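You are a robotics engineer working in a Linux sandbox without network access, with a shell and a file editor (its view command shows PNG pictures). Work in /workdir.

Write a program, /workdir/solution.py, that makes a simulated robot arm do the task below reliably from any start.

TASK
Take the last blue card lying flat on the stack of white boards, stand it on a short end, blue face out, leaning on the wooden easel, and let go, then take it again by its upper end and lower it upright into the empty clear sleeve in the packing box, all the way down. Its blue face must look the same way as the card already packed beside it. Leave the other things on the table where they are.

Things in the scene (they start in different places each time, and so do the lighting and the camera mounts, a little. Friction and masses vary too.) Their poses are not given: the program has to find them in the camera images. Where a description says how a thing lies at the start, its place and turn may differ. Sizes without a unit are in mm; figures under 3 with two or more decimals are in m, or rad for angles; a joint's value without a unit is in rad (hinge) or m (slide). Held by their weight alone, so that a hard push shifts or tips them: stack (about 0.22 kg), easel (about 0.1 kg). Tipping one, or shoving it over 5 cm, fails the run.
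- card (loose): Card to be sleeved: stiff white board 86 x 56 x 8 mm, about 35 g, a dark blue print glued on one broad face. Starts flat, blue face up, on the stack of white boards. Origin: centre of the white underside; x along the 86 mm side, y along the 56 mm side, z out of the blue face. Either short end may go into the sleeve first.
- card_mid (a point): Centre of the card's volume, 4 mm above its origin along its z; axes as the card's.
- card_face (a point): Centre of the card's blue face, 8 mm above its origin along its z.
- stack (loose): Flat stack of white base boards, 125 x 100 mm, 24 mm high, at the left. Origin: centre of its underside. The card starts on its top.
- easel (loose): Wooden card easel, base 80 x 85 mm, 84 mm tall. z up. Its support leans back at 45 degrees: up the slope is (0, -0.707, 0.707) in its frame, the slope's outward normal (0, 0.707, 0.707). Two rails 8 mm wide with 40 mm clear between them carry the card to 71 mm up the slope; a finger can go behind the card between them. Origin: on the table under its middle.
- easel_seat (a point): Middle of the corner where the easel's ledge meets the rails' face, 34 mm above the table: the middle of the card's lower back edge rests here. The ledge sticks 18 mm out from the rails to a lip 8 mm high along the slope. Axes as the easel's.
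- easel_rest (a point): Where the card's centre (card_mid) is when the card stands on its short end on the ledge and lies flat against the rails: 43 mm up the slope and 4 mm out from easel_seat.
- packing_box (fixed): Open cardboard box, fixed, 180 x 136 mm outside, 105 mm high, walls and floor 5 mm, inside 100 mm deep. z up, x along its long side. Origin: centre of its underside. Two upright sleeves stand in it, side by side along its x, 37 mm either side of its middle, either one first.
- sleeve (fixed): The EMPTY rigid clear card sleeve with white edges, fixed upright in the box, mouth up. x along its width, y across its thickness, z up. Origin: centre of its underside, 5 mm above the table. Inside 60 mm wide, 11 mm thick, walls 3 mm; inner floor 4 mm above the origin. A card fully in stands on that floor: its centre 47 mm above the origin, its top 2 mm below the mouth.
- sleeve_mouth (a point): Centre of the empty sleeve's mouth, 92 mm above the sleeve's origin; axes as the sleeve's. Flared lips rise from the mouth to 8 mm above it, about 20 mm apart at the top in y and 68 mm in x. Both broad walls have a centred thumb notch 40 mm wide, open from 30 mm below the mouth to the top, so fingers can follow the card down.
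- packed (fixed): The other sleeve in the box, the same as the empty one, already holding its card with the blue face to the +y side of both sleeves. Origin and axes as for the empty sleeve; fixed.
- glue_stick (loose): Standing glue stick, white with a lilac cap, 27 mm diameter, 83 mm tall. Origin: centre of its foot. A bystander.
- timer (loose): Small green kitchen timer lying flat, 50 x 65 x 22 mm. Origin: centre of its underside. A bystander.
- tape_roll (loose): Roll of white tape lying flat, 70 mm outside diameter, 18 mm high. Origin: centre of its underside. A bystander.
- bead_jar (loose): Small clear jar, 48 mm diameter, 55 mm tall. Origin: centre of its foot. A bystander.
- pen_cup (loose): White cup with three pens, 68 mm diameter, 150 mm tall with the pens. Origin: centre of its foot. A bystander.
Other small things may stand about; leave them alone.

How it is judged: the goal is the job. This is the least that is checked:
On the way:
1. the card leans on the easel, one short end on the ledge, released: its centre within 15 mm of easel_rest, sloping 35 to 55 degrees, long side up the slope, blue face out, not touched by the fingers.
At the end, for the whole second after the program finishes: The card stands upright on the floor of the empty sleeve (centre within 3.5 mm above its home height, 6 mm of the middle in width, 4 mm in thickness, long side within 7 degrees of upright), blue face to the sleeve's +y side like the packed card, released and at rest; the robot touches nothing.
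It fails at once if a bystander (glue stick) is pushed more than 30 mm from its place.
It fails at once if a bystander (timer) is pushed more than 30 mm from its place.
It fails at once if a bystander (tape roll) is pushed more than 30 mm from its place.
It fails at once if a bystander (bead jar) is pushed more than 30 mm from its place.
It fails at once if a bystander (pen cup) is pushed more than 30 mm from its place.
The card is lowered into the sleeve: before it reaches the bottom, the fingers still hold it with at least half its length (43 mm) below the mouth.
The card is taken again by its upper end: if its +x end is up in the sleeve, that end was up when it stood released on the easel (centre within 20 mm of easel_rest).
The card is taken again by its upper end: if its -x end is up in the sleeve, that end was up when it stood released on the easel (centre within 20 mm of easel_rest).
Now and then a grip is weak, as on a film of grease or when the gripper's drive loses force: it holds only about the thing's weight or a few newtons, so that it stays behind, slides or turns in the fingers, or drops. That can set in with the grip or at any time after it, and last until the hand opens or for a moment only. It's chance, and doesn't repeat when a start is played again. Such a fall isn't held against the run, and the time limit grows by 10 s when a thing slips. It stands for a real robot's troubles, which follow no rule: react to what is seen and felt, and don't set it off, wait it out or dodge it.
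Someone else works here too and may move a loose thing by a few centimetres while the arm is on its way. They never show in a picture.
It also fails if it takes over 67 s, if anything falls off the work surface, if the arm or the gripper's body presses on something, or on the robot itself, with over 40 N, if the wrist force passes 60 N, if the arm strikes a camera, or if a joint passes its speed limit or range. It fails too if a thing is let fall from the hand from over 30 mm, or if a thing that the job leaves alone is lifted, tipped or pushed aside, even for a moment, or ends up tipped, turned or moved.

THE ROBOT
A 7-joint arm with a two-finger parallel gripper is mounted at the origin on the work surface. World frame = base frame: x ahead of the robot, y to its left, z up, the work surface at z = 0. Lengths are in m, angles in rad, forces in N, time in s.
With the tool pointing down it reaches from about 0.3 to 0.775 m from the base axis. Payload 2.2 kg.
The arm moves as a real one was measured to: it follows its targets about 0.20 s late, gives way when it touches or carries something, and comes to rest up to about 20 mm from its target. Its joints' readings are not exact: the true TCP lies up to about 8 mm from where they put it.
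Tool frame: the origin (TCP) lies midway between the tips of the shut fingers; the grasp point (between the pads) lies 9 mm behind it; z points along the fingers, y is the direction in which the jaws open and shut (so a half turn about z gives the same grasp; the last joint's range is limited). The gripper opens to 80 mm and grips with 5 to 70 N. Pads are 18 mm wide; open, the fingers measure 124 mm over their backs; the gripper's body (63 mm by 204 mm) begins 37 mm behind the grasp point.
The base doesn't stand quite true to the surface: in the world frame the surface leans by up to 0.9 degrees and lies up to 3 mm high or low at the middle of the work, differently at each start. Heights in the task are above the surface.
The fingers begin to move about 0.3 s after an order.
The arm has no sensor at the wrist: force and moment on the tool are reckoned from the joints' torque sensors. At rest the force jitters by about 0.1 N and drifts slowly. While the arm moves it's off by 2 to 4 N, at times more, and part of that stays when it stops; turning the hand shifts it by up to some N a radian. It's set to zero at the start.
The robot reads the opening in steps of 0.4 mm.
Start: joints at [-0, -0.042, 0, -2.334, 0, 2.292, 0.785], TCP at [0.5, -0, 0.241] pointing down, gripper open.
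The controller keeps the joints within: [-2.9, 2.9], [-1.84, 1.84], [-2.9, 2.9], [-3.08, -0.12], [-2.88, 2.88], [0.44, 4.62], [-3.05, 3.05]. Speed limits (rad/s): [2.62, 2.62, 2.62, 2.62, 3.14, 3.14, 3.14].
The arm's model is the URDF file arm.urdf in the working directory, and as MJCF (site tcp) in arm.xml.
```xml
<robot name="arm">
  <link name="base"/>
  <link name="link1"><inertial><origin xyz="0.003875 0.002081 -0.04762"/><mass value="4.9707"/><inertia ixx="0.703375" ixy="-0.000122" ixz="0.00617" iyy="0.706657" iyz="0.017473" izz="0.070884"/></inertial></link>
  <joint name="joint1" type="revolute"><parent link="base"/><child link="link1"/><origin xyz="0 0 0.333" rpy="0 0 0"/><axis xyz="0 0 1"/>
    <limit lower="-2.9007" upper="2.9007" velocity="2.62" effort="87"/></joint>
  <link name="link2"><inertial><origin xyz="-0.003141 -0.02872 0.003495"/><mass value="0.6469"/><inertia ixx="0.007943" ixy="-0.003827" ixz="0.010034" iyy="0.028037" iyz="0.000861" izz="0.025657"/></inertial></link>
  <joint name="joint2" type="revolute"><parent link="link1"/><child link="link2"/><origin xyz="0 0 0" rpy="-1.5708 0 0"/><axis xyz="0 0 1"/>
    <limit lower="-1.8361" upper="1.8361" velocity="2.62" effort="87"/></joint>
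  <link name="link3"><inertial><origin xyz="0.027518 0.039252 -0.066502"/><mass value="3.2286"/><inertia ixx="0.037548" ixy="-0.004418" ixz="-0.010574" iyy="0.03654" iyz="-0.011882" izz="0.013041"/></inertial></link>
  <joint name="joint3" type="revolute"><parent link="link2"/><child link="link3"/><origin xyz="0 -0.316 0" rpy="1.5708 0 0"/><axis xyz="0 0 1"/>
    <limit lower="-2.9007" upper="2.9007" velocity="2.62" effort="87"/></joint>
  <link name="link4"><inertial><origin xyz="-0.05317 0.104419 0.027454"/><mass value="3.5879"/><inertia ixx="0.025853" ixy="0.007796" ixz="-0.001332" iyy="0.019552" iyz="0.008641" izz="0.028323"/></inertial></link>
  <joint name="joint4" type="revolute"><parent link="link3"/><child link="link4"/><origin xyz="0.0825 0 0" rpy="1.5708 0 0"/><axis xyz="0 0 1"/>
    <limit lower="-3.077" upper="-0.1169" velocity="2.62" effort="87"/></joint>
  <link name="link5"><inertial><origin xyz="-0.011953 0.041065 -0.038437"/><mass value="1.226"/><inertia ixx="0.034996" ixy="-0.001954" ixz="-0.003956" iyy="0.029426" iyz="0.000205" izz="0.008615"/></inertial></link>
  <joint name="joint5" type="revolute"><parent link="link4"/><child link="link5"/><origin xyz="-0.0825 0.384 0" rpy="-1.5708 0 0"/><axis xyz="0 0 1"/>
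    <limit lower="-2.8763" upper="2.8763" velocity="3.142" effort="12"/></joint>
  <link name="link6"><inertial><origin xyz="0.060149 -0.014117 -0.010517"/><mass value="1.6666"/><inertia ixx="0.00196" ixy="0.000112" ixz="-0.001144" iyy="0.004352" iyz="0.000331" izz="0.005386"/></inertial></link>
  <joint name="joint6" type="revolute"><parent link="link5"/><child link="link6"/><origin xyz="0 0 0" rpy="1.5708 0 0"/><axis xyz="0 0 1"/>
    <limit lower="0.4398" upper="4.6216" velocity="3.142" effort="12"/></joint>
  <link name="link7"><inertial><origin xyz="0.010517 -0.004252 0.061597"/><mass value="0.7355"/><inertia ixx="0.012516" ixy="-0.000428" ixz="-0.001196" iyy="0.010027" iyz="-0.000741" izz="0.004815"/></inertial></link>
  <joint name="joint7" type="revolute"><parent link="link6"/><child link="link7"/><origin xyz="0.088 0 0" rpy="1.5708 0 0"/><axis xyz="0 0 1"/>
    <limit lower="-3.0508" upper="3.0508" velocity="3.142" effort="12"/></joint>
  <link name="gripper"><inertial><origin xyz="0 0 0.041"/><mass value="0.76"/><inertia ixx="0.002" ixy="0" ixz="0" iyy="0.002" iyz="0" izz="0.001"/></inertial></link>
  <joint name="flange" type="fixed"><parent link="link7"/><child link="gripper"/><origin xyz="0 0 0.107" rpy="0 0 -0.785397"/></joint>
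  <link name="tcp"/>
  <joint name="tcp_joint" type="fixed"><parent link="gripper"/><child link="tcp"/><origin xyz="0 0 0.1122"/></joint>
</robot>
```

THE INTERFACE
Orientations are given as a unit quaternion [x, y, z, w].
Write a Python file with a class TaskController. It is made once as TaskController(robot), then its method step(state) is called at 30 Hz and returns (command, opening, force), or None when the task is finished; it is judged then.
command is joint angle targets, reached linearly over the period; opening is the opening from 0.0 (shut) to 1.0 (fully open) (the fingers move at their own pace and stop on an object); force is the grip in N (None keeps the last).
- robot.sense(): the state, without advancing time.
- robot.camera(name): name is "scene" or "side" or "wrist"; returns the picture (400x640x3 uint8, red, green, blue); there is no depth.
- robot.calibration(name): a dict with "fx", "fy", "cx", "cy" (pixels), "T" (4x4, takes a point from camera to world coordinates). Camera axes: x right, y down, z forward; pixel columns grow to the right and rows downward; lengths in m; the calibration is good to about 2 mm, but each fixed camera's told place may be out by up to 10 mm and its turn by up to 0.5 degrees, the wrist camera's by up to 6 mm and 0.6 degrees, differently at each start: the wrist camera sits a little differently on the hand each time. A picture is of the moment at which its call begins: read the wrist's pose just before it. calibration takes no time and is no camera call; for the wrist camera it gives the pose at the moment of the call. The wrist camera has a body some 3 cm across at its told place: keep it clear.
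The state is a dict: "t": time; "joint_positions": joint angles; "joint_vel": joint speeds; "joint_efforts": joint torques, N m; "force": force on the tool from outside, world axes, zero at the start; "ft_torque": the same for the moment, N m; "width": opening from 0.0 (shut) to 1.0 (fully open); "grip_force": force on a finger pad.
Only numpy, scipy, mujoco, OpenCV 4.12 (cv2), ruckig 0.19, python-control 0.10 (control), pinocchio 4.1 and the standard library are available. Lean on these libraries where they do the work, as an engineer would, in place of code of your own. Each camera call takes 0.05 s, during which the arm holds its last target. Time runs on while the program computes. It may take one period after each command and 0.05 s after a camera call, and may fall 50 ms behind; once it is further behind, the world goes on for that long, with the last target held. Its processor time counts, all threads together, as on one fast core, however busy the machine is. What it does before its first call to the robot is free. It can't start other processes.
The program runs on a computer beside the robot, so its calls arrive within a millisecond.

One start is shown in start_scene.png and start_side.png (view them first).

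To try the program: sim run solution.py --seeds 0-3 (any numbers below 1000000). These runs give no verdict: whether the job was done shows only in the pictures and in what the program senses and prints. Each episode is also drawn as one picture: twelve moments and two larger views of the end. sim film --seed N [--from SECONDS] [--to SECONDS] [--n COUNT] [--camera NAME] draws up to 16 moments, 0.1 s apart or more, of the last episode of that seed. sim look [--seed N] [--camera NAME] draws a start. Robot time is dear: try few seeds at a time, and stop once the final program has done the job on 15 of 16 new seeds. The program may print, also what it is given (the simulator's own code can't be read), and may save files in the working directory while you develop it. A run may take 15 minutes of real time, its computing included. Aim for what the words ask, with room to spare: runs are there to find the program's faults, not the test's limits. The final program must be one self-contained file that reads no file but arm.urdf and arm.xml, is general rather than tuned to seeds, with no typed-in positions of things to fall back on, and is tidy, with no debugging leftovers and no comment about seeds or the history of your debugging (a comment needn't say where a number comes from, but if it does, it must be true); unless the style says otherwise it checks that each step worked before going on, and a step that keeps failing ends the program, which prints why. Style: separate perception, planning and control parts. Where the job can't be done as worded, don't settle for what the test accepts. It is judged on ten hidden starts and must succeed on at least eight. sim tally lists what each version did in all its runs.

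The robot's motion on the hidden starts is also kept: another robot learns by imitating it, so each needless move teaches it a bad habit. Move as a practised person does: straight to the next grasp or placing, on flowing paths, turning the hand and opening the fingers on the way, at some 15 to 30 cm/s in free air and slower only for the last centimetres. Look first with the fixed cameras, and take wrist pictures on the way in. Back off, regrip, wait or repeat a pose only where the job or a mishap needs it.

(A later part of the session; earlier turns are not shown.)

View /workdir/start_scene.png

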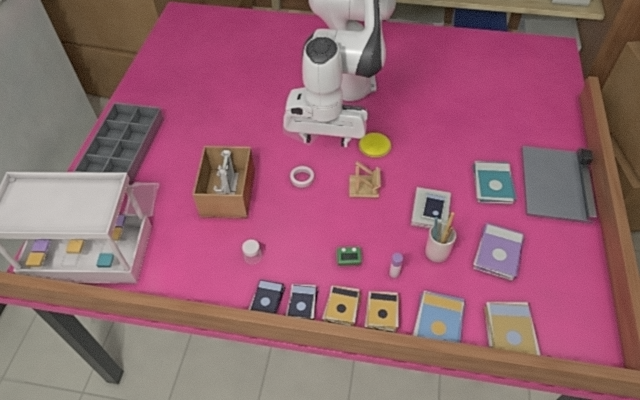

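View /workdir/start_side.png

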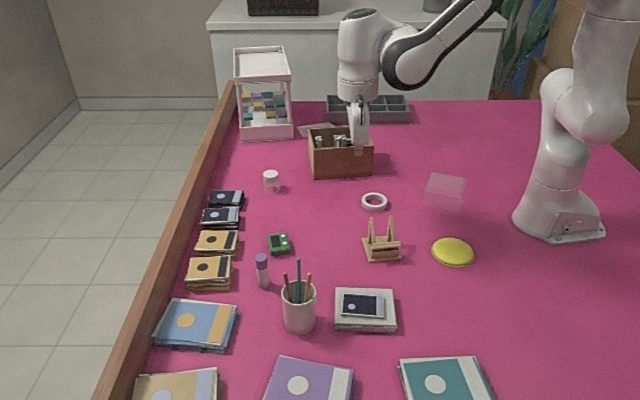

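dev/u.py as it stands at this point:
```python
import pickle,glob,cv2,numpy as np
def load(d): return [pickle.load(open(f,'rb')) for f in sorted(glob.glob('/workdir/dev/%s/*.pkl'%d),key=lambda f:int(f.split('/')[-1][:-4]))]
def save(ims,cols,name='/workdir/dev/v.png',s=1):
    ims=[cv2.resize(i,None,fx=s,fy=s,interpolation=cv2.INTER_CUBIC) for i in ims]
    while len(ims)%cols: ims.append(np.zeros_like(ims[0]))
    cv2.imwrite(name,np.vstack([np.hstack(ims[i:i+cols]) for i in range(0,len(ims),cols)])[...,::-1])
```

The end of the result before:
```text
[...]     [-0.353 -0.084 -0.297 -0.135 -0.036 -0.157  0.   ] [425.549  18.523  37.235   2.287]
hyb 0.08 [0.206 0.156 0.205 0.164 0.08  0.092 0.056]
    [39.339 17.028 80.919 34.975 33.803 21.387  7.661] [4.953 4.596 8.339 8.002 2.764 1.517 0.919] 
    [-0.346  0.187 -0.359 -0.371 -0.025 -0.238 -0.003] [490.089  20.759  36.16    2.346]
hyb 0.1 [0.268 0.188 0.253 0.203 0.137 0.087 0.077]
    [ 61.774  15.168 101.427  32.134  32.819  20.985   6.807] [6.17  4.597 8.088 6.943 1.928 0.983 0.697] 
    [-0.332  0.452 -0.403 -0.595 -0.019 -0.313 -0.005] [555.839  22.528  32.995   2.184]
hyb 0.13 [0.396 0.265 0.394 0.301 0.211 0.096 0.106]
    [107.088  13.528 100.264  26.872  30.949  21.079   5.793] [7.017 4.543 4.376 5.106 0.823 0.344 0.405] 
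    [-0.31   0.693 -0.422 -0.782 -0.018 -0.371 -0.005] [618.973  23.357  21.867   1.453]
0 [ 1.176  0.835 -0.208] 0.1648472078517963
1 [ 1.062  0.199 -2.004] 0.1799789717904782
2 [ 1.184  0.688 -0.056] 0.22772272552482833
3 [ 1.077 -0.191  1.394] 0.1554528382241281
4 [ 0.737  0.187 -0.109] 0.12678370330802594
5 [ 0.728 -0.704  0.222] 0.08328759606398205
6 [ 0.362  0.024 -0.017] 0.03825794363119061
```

```bash
cd /workdir/dev; cat > plant.py <<'E'
import numpy as np, mujoco
# p: Kq7 Dq7 Kx Kr Dx Dr Fc7 delay bias7 mass
P0=np.r_[40,30,50,25,35,25,10, 4,6,5,5,3,2,1, 400,15,37,2, 1.1,1.1,1.1,1.1,.74,.73,.36, .06, np.zeros(7),0.]
class Plant:
    def __init__(s,p,q0,dt=.002):
        s.m=m=mujoco.MjModel.from_xml_path('/workdir/arm.xml'); s.d=mujoco.MjData(m); s.p=p
        m.opt.gravity[:]=0; m.opt.timestep=dt; m.dof_frictionloss[:]=p[18:25]; m.dof_solimp[:,:2]=[.99,.999]; m.dof_solref[:,0]=2*dt
        s.d.qpos[:]=q0; s.T=[-1,0.]; s.C=[q0.copy(),q0.copy()]; s.J=np.zeros((6,7)); s.k=0
        s.Kx=np.repeat(p[14:16],3); s.Dx=np.repeat(p[16:18],3); s.t=0.; s.ext=np.zeros(3)
    def go(s,c,dur):
        s.T.append(s.T[-1]+dur); s.C.append(s.C[-1] if c is None else np.array(c))
        m,d,p,J=s.m,s.d,s.p,s.J
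        n=max(1,int(round(dur/.00208))); m.opt.timestep=dur/n
        for i in range(n):
            t=d.time-p[25]
            while s.T[s.k+1]<t: s.k+=1
            u=(t-s.T[s.k])/(s.T[s.k+1]-s.T[s.k]); e=s.C[s.k]+u*(s.C[s.k+1]-s.C[s.k])-d.qpos
            mujoco.mj_step1(m,d); mujoco.mj_jac(m,d,J[:3],J[3:],d.xpos[-1],m.nbody-1); v=d.qvel
            d.qfrc_applied[:]=p[:7]*e-p[7:14]*v+J.T@(s.Kx*(J@e)-s.Dx*(J@v))+p[26:33]-J[2]*9.81*p[33]+d.qfrc_bias+J[:3].T@s.ext
            mujoco.mj_step2(m,d)
def replay(p,t,c,q0):
    P=Plant(p,q0); out=[q0]
    for i in range(len(t)-1):
        g=t[i+1]-t[i]-1/30
        if g>1e-3: P.go(None,g)
        P.go(c[i],1/30); out.append(P.d.qpos.copy())
    return np.array(out)
E
cat > id3.py <<'E'
from u import *; from plant import *
from scipy.optimize import least_squares
from multiprocessing import Pool
np.set_printoptions(precision=3,suppress=True,linewidth=150)
D=load('d1'); log=[l for l in D[0][1] if l[1] is not None]
t=np.array([l[0]['t'] for l in log]); q=np.array([l[0]['joint_positions'] for l in log]); c=np.array([l[1][0] for l in log])
S=np.where(P0!=0,np.abs(P0)*.3,.3); S[33]=.2
def f(x): return np.r_[(replay(P0+S*x,t,c,q[0])-q).ravel()*1000/5,x]
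pool=Pool(4)
def jac(x):
    r=pool.map(f,[x]+[x+.02*e for e in np.eye(len(x))]); return (np.array(r[1:])-r[0]).T/.02
print((replay(P0,t,c,q[0])-q).std(0)*1000)
r=least_squares(f,0*P0,jac,max_nfev=14); p=P0+S*r.x
print(p[:7],p[7:14],p[14:18],p[18:25],p[25],p[26:],sep='\n'); print((replay(p,t,c,q[0])-q).std(0)*1000); np.save('p.npy',p)
E
time OMP_NUM_THREADS=1 python id3.py
```

```text
[2.868 2.939 1.567 3.096 6.207 3.13  8.066]
[37.589 31.101 45.381 27.369 32.08  25.411  8.225]
[5.027 6.617 5.558 6.7   3.18  2.427 1.082]
[386.538  13.688  37.141   2.001]
[0.778 1.11  0.719 0.848 0.751 0.634 0.322]
0.06394571927211493
[-0.019  0.101 -0.127 -0.018 -0.009 -0.071  0.011  0.327]
[0.496 0.771 0.427 0.683 1.121 0.301 0.633]

real	0m10.200s
user	0m32.353s
sys	0m0.169s
```

```bash
cd /workdir/dev; cat > core.py <<'E'
import itertools, cv2, numpy as np
from functools import cached_property
def rotation(v): return cv2.Rodrigues(np.asarray(v,float))[0]
def rotvec(R): return cv2.Rodrigues(np.ascontiguousarray(R))[0].ravel()
def pose(p=(0,0,0),R=None):
    T=np.eye(4); T[:3,3]=p
    if R is not None: T[:3,:3]=R
    return T
def apply(T,P): return P@T[:3,:3].T+T[:3,3]
inv=np.linalg.inv
def nudged(T,d): return pose(T[:3,3]+d[:3],rotation(d[3:])@T[:3,:3])
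def offset(A,B): return np.r_[B[:3,3]-A[:3,3],rotvec(B[:3,:3]@A[:3,:3].T)]
def block(x,y,z): return np.array(list(itertools.product(x,y,z)),float)/1000
class View:
    def __init__(s,img,cal,T=None):
        s.img=img; s.f=np.array([cal['fx'],cal['fy']]); s.c=np.array([cal['cx'],cal['cy']]); s.T=cal['T'] if T is None else T
        s.hidden=np.zeros(img.shape[:2],np.uint8)
    def project(s,P):
        C=(P-s.T[:3,3])@s.T[:3,:3]
        return C[...,:2]/np.maximum(C[...,2:],.01)*s.f+s.c
    def ray(s,uv,z):
        d=s.T[:3,:3]@np.r_[(np.array(uv)-s.c)/s.f,1]; return s.T[:3,3]+d*(z-s.T[2,3])/d[2]
    def paint(s,parts,T,mask=None):
        if mask is None: mask=np.zeros_like(s.hidden)
        for p in parts: cv2.fillConvexPoly(mask,cv2.convexHull(np.int32(s.project(apply(T,p))*8)),1,shift=3)
        return mask
    @cached_property
    def rgb(s): return cv2.split(cv2.GaussianBlur(s.img.astype(np.float32),(0,0),.8))
    @cached_property
    def wood(s): r,g,b=s.rgb; return g-b
    @cached_property
    def dark(s): return -s.rgb[0]
    @cached_property
    def grey(s): r,g,b=s.rgb; return g-r
def sample(im,uv,border=0):
    uv=uv.astype(np.float32)
    return cv2.remap(im,uv.reshape(len(uv),-1,2),None,cv2.INTER_LINEAR,borderMode=cv2.BORDER_CONSTANT,borderValue=border)
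def outline(v,parts,T,step=4):
    P=[];N=[];I=[]
    for k,part in enumerate(parts):
        uv=v.project(apply(T,part)); h=cv2.convexHull(np.float32(uv),returnPoints=False).ravel()
        for a,b in zip(h,np.roll(h,-1)):
            e=uv[b]-uv[a]; L=np.hypot(*e)
            if L<6: continue
            n=min(int(L/step),60); u=(np.arange(n)+.5)/n; u=(2+u*(L-4))/L
            P.append(part[a]+u[:,None]*(part[b]-part[a])); N.append(np.tile([e[1]/L,-e[0]/L],(n,1))); I.append(np.c_[np.full(n,k),np.full(n,a),np.full(n,b),u])
    P=np.vstack(P);N=np.vstack(N);I=np.vstack(I); uv=v.project(apply(T,P))
    body=v.paint(parts,T)
    ok=(sample(body,uv[:,None]+N[:,None]*np.array([2.5,4])[:,None],1).max(1)==0)&(sample(v.hidden,uv[:,None]+N[:,None]*np.array([-4,0,4])[:,None],1).max(1)==0)
    return P[ok],N[ok],uv[ok],I[ok]
def edges(ch,uv,N,reach):
    s=np.arange(-reach-2,reach+3.)
    prof=cv2.remap(ch,np.float32(uv[:,None]+N[:,None]*s[:,None]),None,cv2.INTER_LINEAR,borderMode=cv2.BORDER_REPLICATE)
    g=prof[:,:-2]-prof[:,2:]
    k=np.argmax(g[:,1:-1]*(1-.4*(s[2:-2]/reach)**2),1)+1; i=np.arange(len(k))
    a,b,c=g[i,k-1],g[i,k],g[i,k+1]
    return s[k+1]+np.clip(.5*(a-c)/np.minimum(a-2*b+c,-1e-6),-1,1),b
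def jac(v,T,P,N):
    W=apply(T,P); C=(W-v.T[:3,3])@v.T[:3,:3]; n=N*v.f/C[:,2:]
    g=np.c_[n,-(n*C[:,:2]).sum(1)/C[:,2]]@v.T[:3,:3].T
    return np.c_[g,np.cross(W-T[:3,3],g)]
def fit(v,parts,ch,T,sig,reach=(12,6,3),thr=6,prior=None):
    prior=T if prior is None else prior; W=np.diag(1/np.array(sig)**2)
    for r in reach:
        P,N,uv,I=outline(v,parts,T)
        if len(P)<10: return T,0,9
        d,st=edges(ch,uv,N,r); J=jac(v,T,P,N); x=np.zeros(6); e=offset(T,prior)
        for sc in (r,r/2,r/4,r/4):
            w=.3*(st>thr)/(1+((d-J@x)/sc)**2)**2
            x=np.linalg.solve(J.T@(w[:,None]*J)+W,J.T@(w*d)+W@e)
        T=nudged(T,x)
    res=d-J@x; ok=(abs(res)<1.2)&(st>thr)
    return T,ok.mean(),res[ok].std()
def draw(v,parts,T,im=None,s=3,col=(0,255,0),full=False):
    if im is None: im=cv2.resize(v.img,None,fx=s,fy=s,interpolation=cv2.INTER_CUBIC)
    if full:
        for p in parts:
            uv=(v.project(apply(T,p))+.5)*s-.5
            cv2.polylines(im,[cv2.convexHull(np.int32(uv*8))],True,col,1,cv2.LINE_AA,3)
    else:
        for u in outline(v,parts,T)[2]: cv2.circle(im,tuple(np.int32(((u+.5)*s-.5)*8)),8,col,-1,cv2.LINE_AA,3)
    return im
def crop(v,im,p,r=100,s=3):
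    u=np.int32(v.project(np.array(p))*s); im=cv2.copyMakeBorder(im,*[r*s*3]*4,cv2.BORDER_CONSTANT); u=np.clip(u,0,[640*s,400*s])+r*s*3
    return im[u[1]-r*s:u[1]+r*s,u[0]-r*s:u[0]+r*s]
E
cat > e1.py <<'E'
from u import *; from core import *
np.set_printoptions(precision=1,suppress=True,linewidth=150)
D=load('d1')
def tri(obs):
    A=np.zeros((3,3));b=np.zeros(3)
    for v,uv in obs:
        d=v.T[:3,:3]@np.r_[(np.array(uv)-v.c)/v.f,1]; d/=np.linalg.norm(d); M=np.eye(3)-np.outer(d,d); A+=M;b+=M@v.T[:3,3]
    return np.linalg.solve(A,b)
a=View(D[0][0][7][3],D[0][0][7][2]); b=View(D[0][0][6][3],D[0][0][6][2])
pts={'baseFL':((366,95),(1175,135)),'baseBL':((732,243),(1466,270)),'baseFR':((226,408),(988,405)),'railLtip_out':((738,480),(1632,478)),'railLtip_in':((712,519),(1606,506)),'railRtip_in':((597,694),(1455,656)),'railRtip_out':((573,730),(1430,686)),'lipL_lo':((345,200),(1240,228)),'lipL_hi':((390,237),(1287,258)),'lipR_lo':((207,488),(1057,476)),'lipR_hi':((246,533),(1105,513)),'postL':((610,255),(1360,286)),'postR':((515,430),(1232,428)),'blockL':((390,148),(1195,187))}
P={k:tri([(a,np.array(p)/4+[230,140]),(b,(np.array(q)-[880,0])/4+[410,140])]) for k,(p,q) in pts.items()}
ex=P['baseFL']-P['baseFR']; ex[2]=0; ex/=np.linalg.norm(ex); R=np.c_[ex,np.cross([0,0,1],ex),[0,0,1]]; o=(P['baseBL']+P['baseFR'])/2; o[2]=0
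print(o*1000,np.degrees(np.arctan2(ex[1],ex[0])))
for k,p in P.items(): print(k,(p-o)@R*1000)
E
python e1.py; python -c "
from u import *
D=load('d1')
save([d[0][1][3][190:290,320:440] for d in D]+[d[0][0][3][140:240,280:400] for d in D],4,'a.png',4)"
```

View /workdir/dev/a.png

```text
[479.5  22.    0. ] -23.704388280654616
baseFL [39.5 42.  10.7]
baseBL [ 40.1 -42.   12.2]
baseFR [-40.1  42.   11.2]
railLtip_out [ 26.4 -25.1  90.2]
railLtip_in [ 19.6 -23.8  91.7]
railRtip_in [-21.2 -25.3  89.5]
railRtip_out [-28.9 -24.4  90.8]
lipL_lo [32.  43.6 51.1]
lipL_hi [31.  34.9 56.7]
lipR_lo [-33.3  44.7  52.5]
lipR_hi [-33.7  36.   61.1]
postL [ 27.2 -19.2  14. ]
postR [-21.  -21.1   9.2]
blockL [31.9 33.6 15.7]
```

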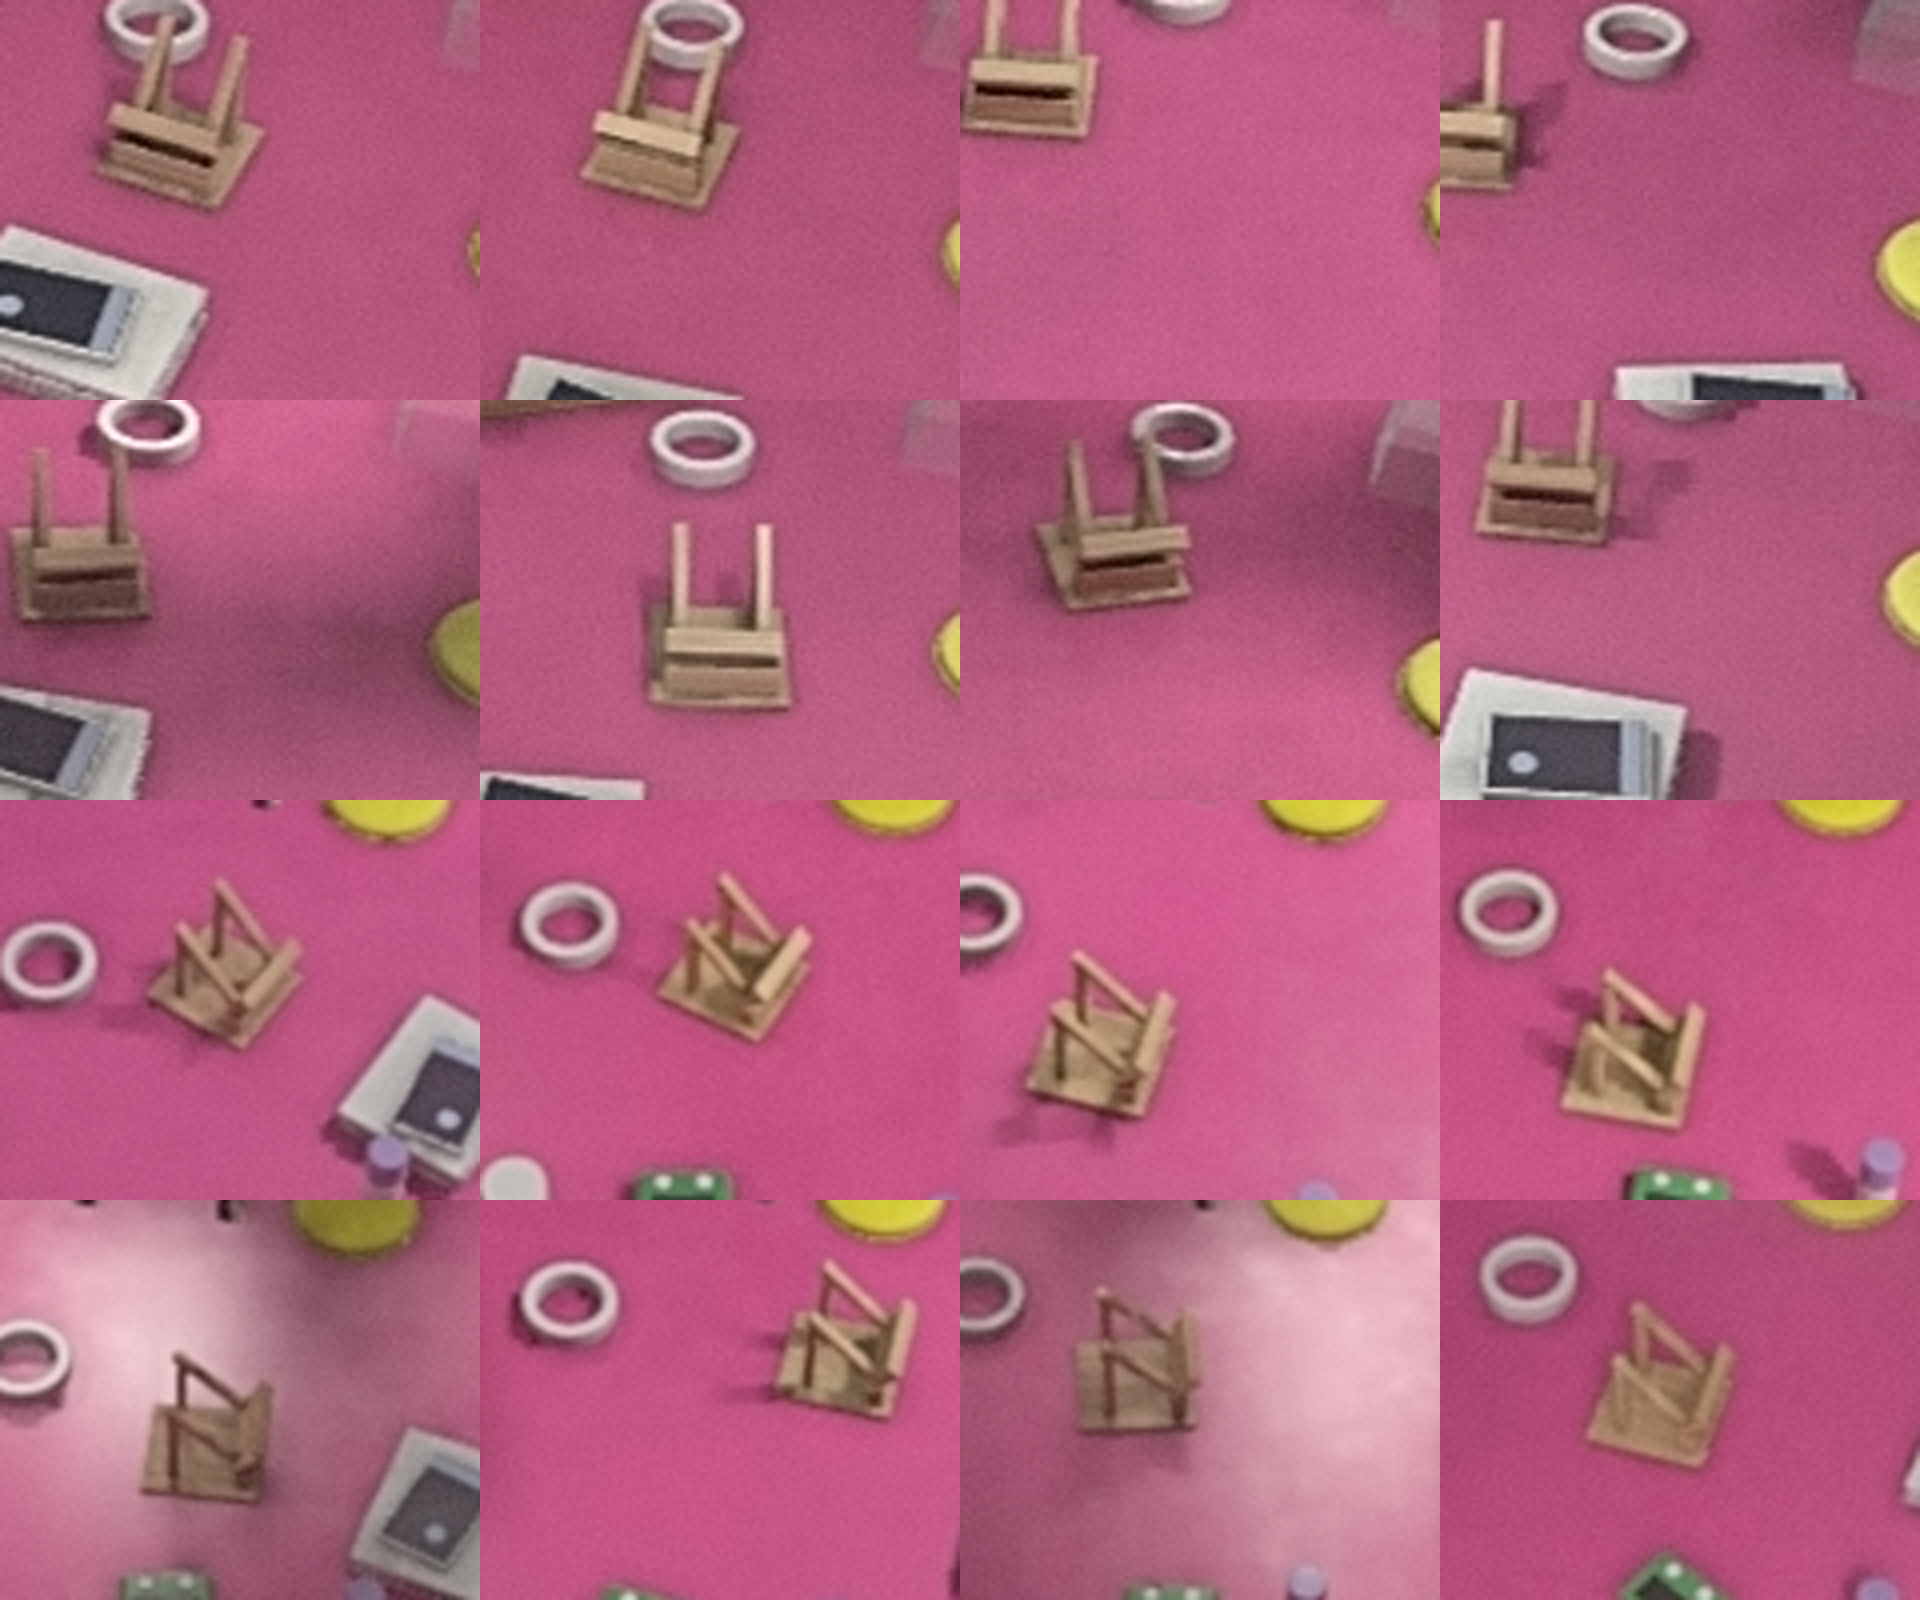

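```bash
cd /workdir/dev; cat >> core.py <<'E'
def turned(T,a): return nudged(T,np.r_[0,0,0,0,0,a])
def woodmap(v):
    r,g,b=v.rgb; s=r+g+b+30
    return np.clip(np.minimum((g-b)/s+.01,(r-g)/s-.015)*50,-1,1)
def search(v,parts,cmap,T,span,turns,cell=.002):
    mid=np.vstack(parts).mean(0); size=np.linalg.norm(np.vstack(parts)-mid,axis=1).max()
    c=apply(T,mid); px=v.f[0]/max((c-v.T[:3,3])@v.T[:3,2],.05)
    k=max(cell*px,1); u0=v.project(c); n=int(size*px*1.3/k)+4; m=int(span*px/k)+1
    patch=cv2.warpAffine(cmap,np.array([[k,0,u0[0]-k*(n+m)],[0,k,u0[1]-k*(n+m)]]),(2*(n+m)+1,)*2,flags=cv2.INTER_LINEAR|cv2.WARP_INVERSE_MAP)
    best=(-9,T)
    for a in turns:
        Ta=turned(T,a); Ta[:3,3]+=c-apply(Ta,mid); t=np.zeros((2*n+1,)*2,np.uint8)
        for p in parts: cv2.fillConvexPoly(t,cv2.convexHull(np.int32(((v.project(apply(Ta,p))-u0)/k+n)*8)),1,shift=3)
        ring=cv2.dilate(t,np.ones((7,7),np.uint8))-t
        r=cv2.matchTemplate(patch,np.float32(t/t.sum()-ring/ring.sum())/2,cv2.TM_CCORR)
        _,s,_,at=cv2.minMaxLoc(r)
        if s>best[0]: best=(s,pose(v.ray(u0+(np.array(at)-m)*k,c[2])-c)@Ta)
    return best
C45=.5**.5
def easel(p):
    y0,bt,lw,lt,lipt,rt,py,pw,by0,by1,bw,bh=p
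    S=pose([0,y0/1000,.034],np.array([[1,0,0],[0,-C45,-C45],[0,C45,-C45]]).T@np.eye(3))
    S[:3,:3]=np.c_[[-1,0,0],[0,-C45,C45],[0,C45,C45]]
    parts=[block((-40,40),(-42.5,42.5),(0,bt)),block((-bw,bw),(by0,by1),(bt,bh)),apply(S,block((-lw,lw),(-lt,0),(-rt,18))),apply(S,block((-lw,lw),(-lt,8),(18,18+lipt)))]
    for s in (-1,1): parts+=[apply(S,block((20*s,28*s),(0,71),(-rt,0))),block((20*s,28*s),(py-pw,py+pw),(bt,34+y0-py-rt*1.414))]
    return parts
EP=np.array([25.5,6,32,5,4,6,-20,3,22,34,32,28])
E
cat > e2.py <<'E'
from u import *; from core import *; import time
np.set_printoptions(precision=2,suppress=True,linewidth=150)
D=load('d1'); E=easel(EP); obs=[]; ims=[]
SIG=[.02,.02,.005,.012,.012,.2]
for d in D:
    V=[View(p[3],p[2]) for p in d[0]]; v=V[0]; t0=time.time()
    cm=woodmap(v); n,lab,st,cen=cv2.connectedComponentsWithStats(np.uint8(cm>0)); res=[]
    for i in range(1,n):
        p=v.ray(cen[i],.03)
        if 300<st[i,4]<2000 and .3<np.hypot(*p[:2])<.8:
            res.append(search(v,E,cm,pose([p[0],p[1],0]),.02,np.radians(np.arange(0,360,15))))
    res.sort(key=lambda r:-r[0]); T=res[0][1]; print([round(r[0],2) for r in res],time.time()-t0)
    for k in (2,3,6,7,8):
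        v=V[k]; v.hidden[285:]=1; t0=time.time()
        s,T1=search(v,E,woodmap(v),T,.04,np.radians(np.arange(-16,17,8))); t1=time.time()
        T1,q,r=fit(v,E,v.wood,T1,SIG,(8,4,3)); print(' ',k,round(s,2),T1[:3,3]*1000,np.degrees(rotvec(T1[:3,:3])),round(q,2),round(r,2),round(t1-t0,3),round(time.time()-t1,3))
        if q>.6:
            T=T1; obs.append([v,T])
from scipy.linalg import block_diag
p=EP.astype(float)
for it in range(6):
    E=easel(p); dE=[np.array(easel(p+e))-np.array(E) for e in np.eye(len(p))]; H=np.eye(len(p))*.3; g=(EP-p)*.3
    for o in obs:
        v=o[0]; o[1]=T=fit(v,E,v.wood,o[1],SIG,(3,3))[0]
        P,N,uv,I=outline(v,E,T); d,st=edges(v.wood,uv,N,3); J=jac(v,T,P,N); k,a,b=I[:,:3].astype(int).T; u=I[:,3:]
        Jp=np.array([((e[k,a]*(1-u)+e[k,b]*u)@T[:3,:3].T*J[:,:3]).sum(1) for e in dE]).T
        Jp=np.c_[Jp]
        w=.3*(st>6)/(1+d*d)**2; A=J.T@(w[:,None]*J)+np.diag(1/np.array(SIG)**2); B=J.T@(w[:,None]*Jp)
        H+=Jp.T@(w[:,None]*Jp)-B.T@np.linalg.solve(A,B); g+=Jp.T@(w*d)
    p+=np.linalg.solve(H,g); print(p)
print(np.sqrt(np.diag(np.linalg.inv(H))))
save([crop(v,draw(v,E,T),T[:3,3]+[0,0,.03],80) for v,T in obs[:16]],4,'a.png')
E
python e2.py
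```

View /workdir/dev/a.png

```text
[0.78, 0.38] 0.058774709701538086
  2 0.84 [478.87  20.03   8.17] [ -0.42  -0.17 -23.99] 0.93 0.35 0.014 0.011
  3 0.9 [479.86  21.3    7.84] [ -0.6   -0.46 -23.84] 0.94 0.4 0.011 0.009
  6 0.89 [480.64  22.52   6.21] [ -0.51  -0.88 -22.94] 0.94 0.47 0.011 0.009
  7 0.9 [478.35  22.49   6.68] [ -0.6   -0.75 -23.53] 0.92 0.4 0.011 0.009
  8 0.64 [476.7   23.35   5.45] [ -0.57  -0.81 -23.2 ] 1.0 0.26 0.012 0.01
[0.82, 0.33] 0.04993844032287598
  2 0.9 [478.92  19.19   4.96] [ -0.32  -0.   -20.67] 0.93 0.28 0.01 0.006
  3 0.9 [479.6   22.2    4.74] [ -0.57  -0.31 -20.53] 0.91 0.35 0.012 0.01
  6 0.89 [479.38  23.3    3.91] [ -0.46  -0.91 -20.06] 0.87 0.39 0.012 0.009
  7 0.89 [494.28  13.88   2.31] [ -0.64  -0.97 -20.1 ] 0.88 0.37 0.012 0.01
  8 0.68 [494.51  12.69  -0.48] [ -0.91  -1.27 -19.66] 0.94 0.45 0.012 0.008
[0.8, 0.36] 0.04626035690307617
  2 0.95 [546.79 -12.15   8.78] [-0.33 -0.11 -7.42] 0.96 0.35 0.01 0.007
  3 0.9 [547.92 -11.03   7.77] [-0.3  -0.57 -7.44] 0.92 0.34 0.01 0.007
  6 0.76 [549.15  -8.87   7.4 ] [ 0.09 -0.87 -7.38] 0.9 0.37 0.01 0.007
  7 0.9 [546.86  -9.12   5.86] [-1.03 -0.51 -7.02] 0.88 0.57 0.01 0.007
  8 0.69 [545.78  -9.91   3.33] [-1.09 -0.35 -6.85] 0.93 0.23 0.009 0.007
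[0.85, 0.44] 0.05337190628051758
  2 0.9 [571.35  -1.43   7.16] [-0.35 -0.28 -1.94] 0.83 0.38 0.012 0.009
  3 0.86 [560.15  22.89   9.53] [-0.12 -0.67 -2.05] 0.88 0.31 0.012 0.01
  6 0.86 [561.08  25.09   6.54] [ 0.23 -1.63 -1.81] 0.81 0.41 0.014 0.011
  7 0.92 [559.19  23.53   5.61] [-0.16 -1.4  -1.74] 0.9 0.37 0.014 0.011
  8 0.4 [558.75  23.98   3.2 ] [-0.51 -1.47 -1.36] 0.93 0.33 0.011 0.011
[0.64, 0.36, 0.28, 0.2] 0.09227108955383301
  2 0.84 [522.67  32.99   3.97] [-0.16 -0.05  3.02] 0.92 0.25 0.012 0.01
  3 0.92 [524.    35.13   4.63] [-0.51  0.12  2.91] 0.9 0.29 0.014 0.009
  6 0.87 [524.8   36.4    2.81] [-0.42 -0.2   2.84] 0.81 0.45 0.013 0.01
  7 0.9 [522.36  36.13   2.  ] [-0.92 -0.12  3.34] 0.92 0.33 0.013 0.01
  8 0.42 [520.77  34.32   0.5 ] [-1.07 -0.29  3.57] 0.91 0.34 0.012 0.01
[0.79, 0.32] 0.05080366134643555
  2 0.86 [449.94 104.63  -1.02] [-0.24 -0.08 -3.42] 0.92 0.37 0.013 0.01
  3 0.9 [450.75 106.48   0.57] [-0.47 -0.15 -3.27] 0.85 0.3 0.013 0.01
  6 0.78 [449.61 109.06  -1.34] [-0.61 -0.41 -3.09] 0.79 0.37 0.013 0.009
  7 0.81 [448.89 107.79  -0.89] [-0.61 -0.37 -2.56] 0.95 0.24 0.012 0.009
  8 0.1 [445.36 104.89  -0.58] [-0.6  -0.37  0.91] 0 9 0.012 0.009
[0.8, 0.27] 0.048744916915893555
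  2 0.85 [479.4   -5.42  10.46] [-0.37 -0.17 12.46] 0.94 0.31 0.012 0.009
  3 0.91 [480.29  -4.    11.09] [-0.75 -0.13 12.73] 0.84 0.36 0.014 0.009
  6 0.86 [480.39  -3.97   9.56] [-0.54 -0.17 12.69] 0.72 0.34 0.013 0.009
  7 0.89 [479.19  -2.92  10.28] [-0.75 -0.44 13.14] 0.9 0.35 0.013 0.01
  8 0.81 [477.96  -0.6    7.87] [-0.73 -0.43 13.16] 0.91 0.22 0.013 0.011
[0.82, 0.52, 0.23] 0.07986688613891602
  2 0.9 [510.24   5.65   7.54] [-0.29 -0.28 -8.36] 0.94 0.28 0.013 0.01
  3 0.92 [511.64   7.25   7.62] [-0.41 -0.68 -8.32] 0.88 0.38 0.014 0.01
  6 0.88 [513.53   9.36   8.13] [-0.15 -1.13 -7.9 ] 0.89 0.57 0.014 0.011
  7 0.91 [511.08   9.55   6.9 ] [-0.15 -0.91 -8.09] 0.89 0.38 0.014 0.011
  8 0.63 [508.96   8.46   3.6 ] [-0.23 -1.04 -8.08] 0.89 0.36 0.014 0.011
[ 26.35   5.47  32.33   5.16   3.48   6.08 -20.32   3.52  22.    34.3   32.61  28.09]
[ 26.56   5.44  32.53   5.15   3.31   6.09 -20.55   3.71  22.1   34.42  33.35  28.34]
[ 26.79   5.48  32.65   5.16   3.17   6.09 -20.58   3.79  22.09  34.42  33.74  28.69]
[ 26.93   5.5   32.73   5.18   3.06   6.08 -20.57   3.82  22.06  34.3   33.87  29.11]
[ 27.01   5.5   32.79   5.2    3.01   6.08 -20.56   3.83  21.92  34.27  33.98  29.43]
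[ 27.06   5.49  32.82   5.24   2.97   6.06 -20.55   3.83  21.92  34.24  34.06  29.58]
[0.19 0.26 0.16 0.33 0.31 0.23 0.19 0.14 1.12 1.14 0.59 1.3 ]
```

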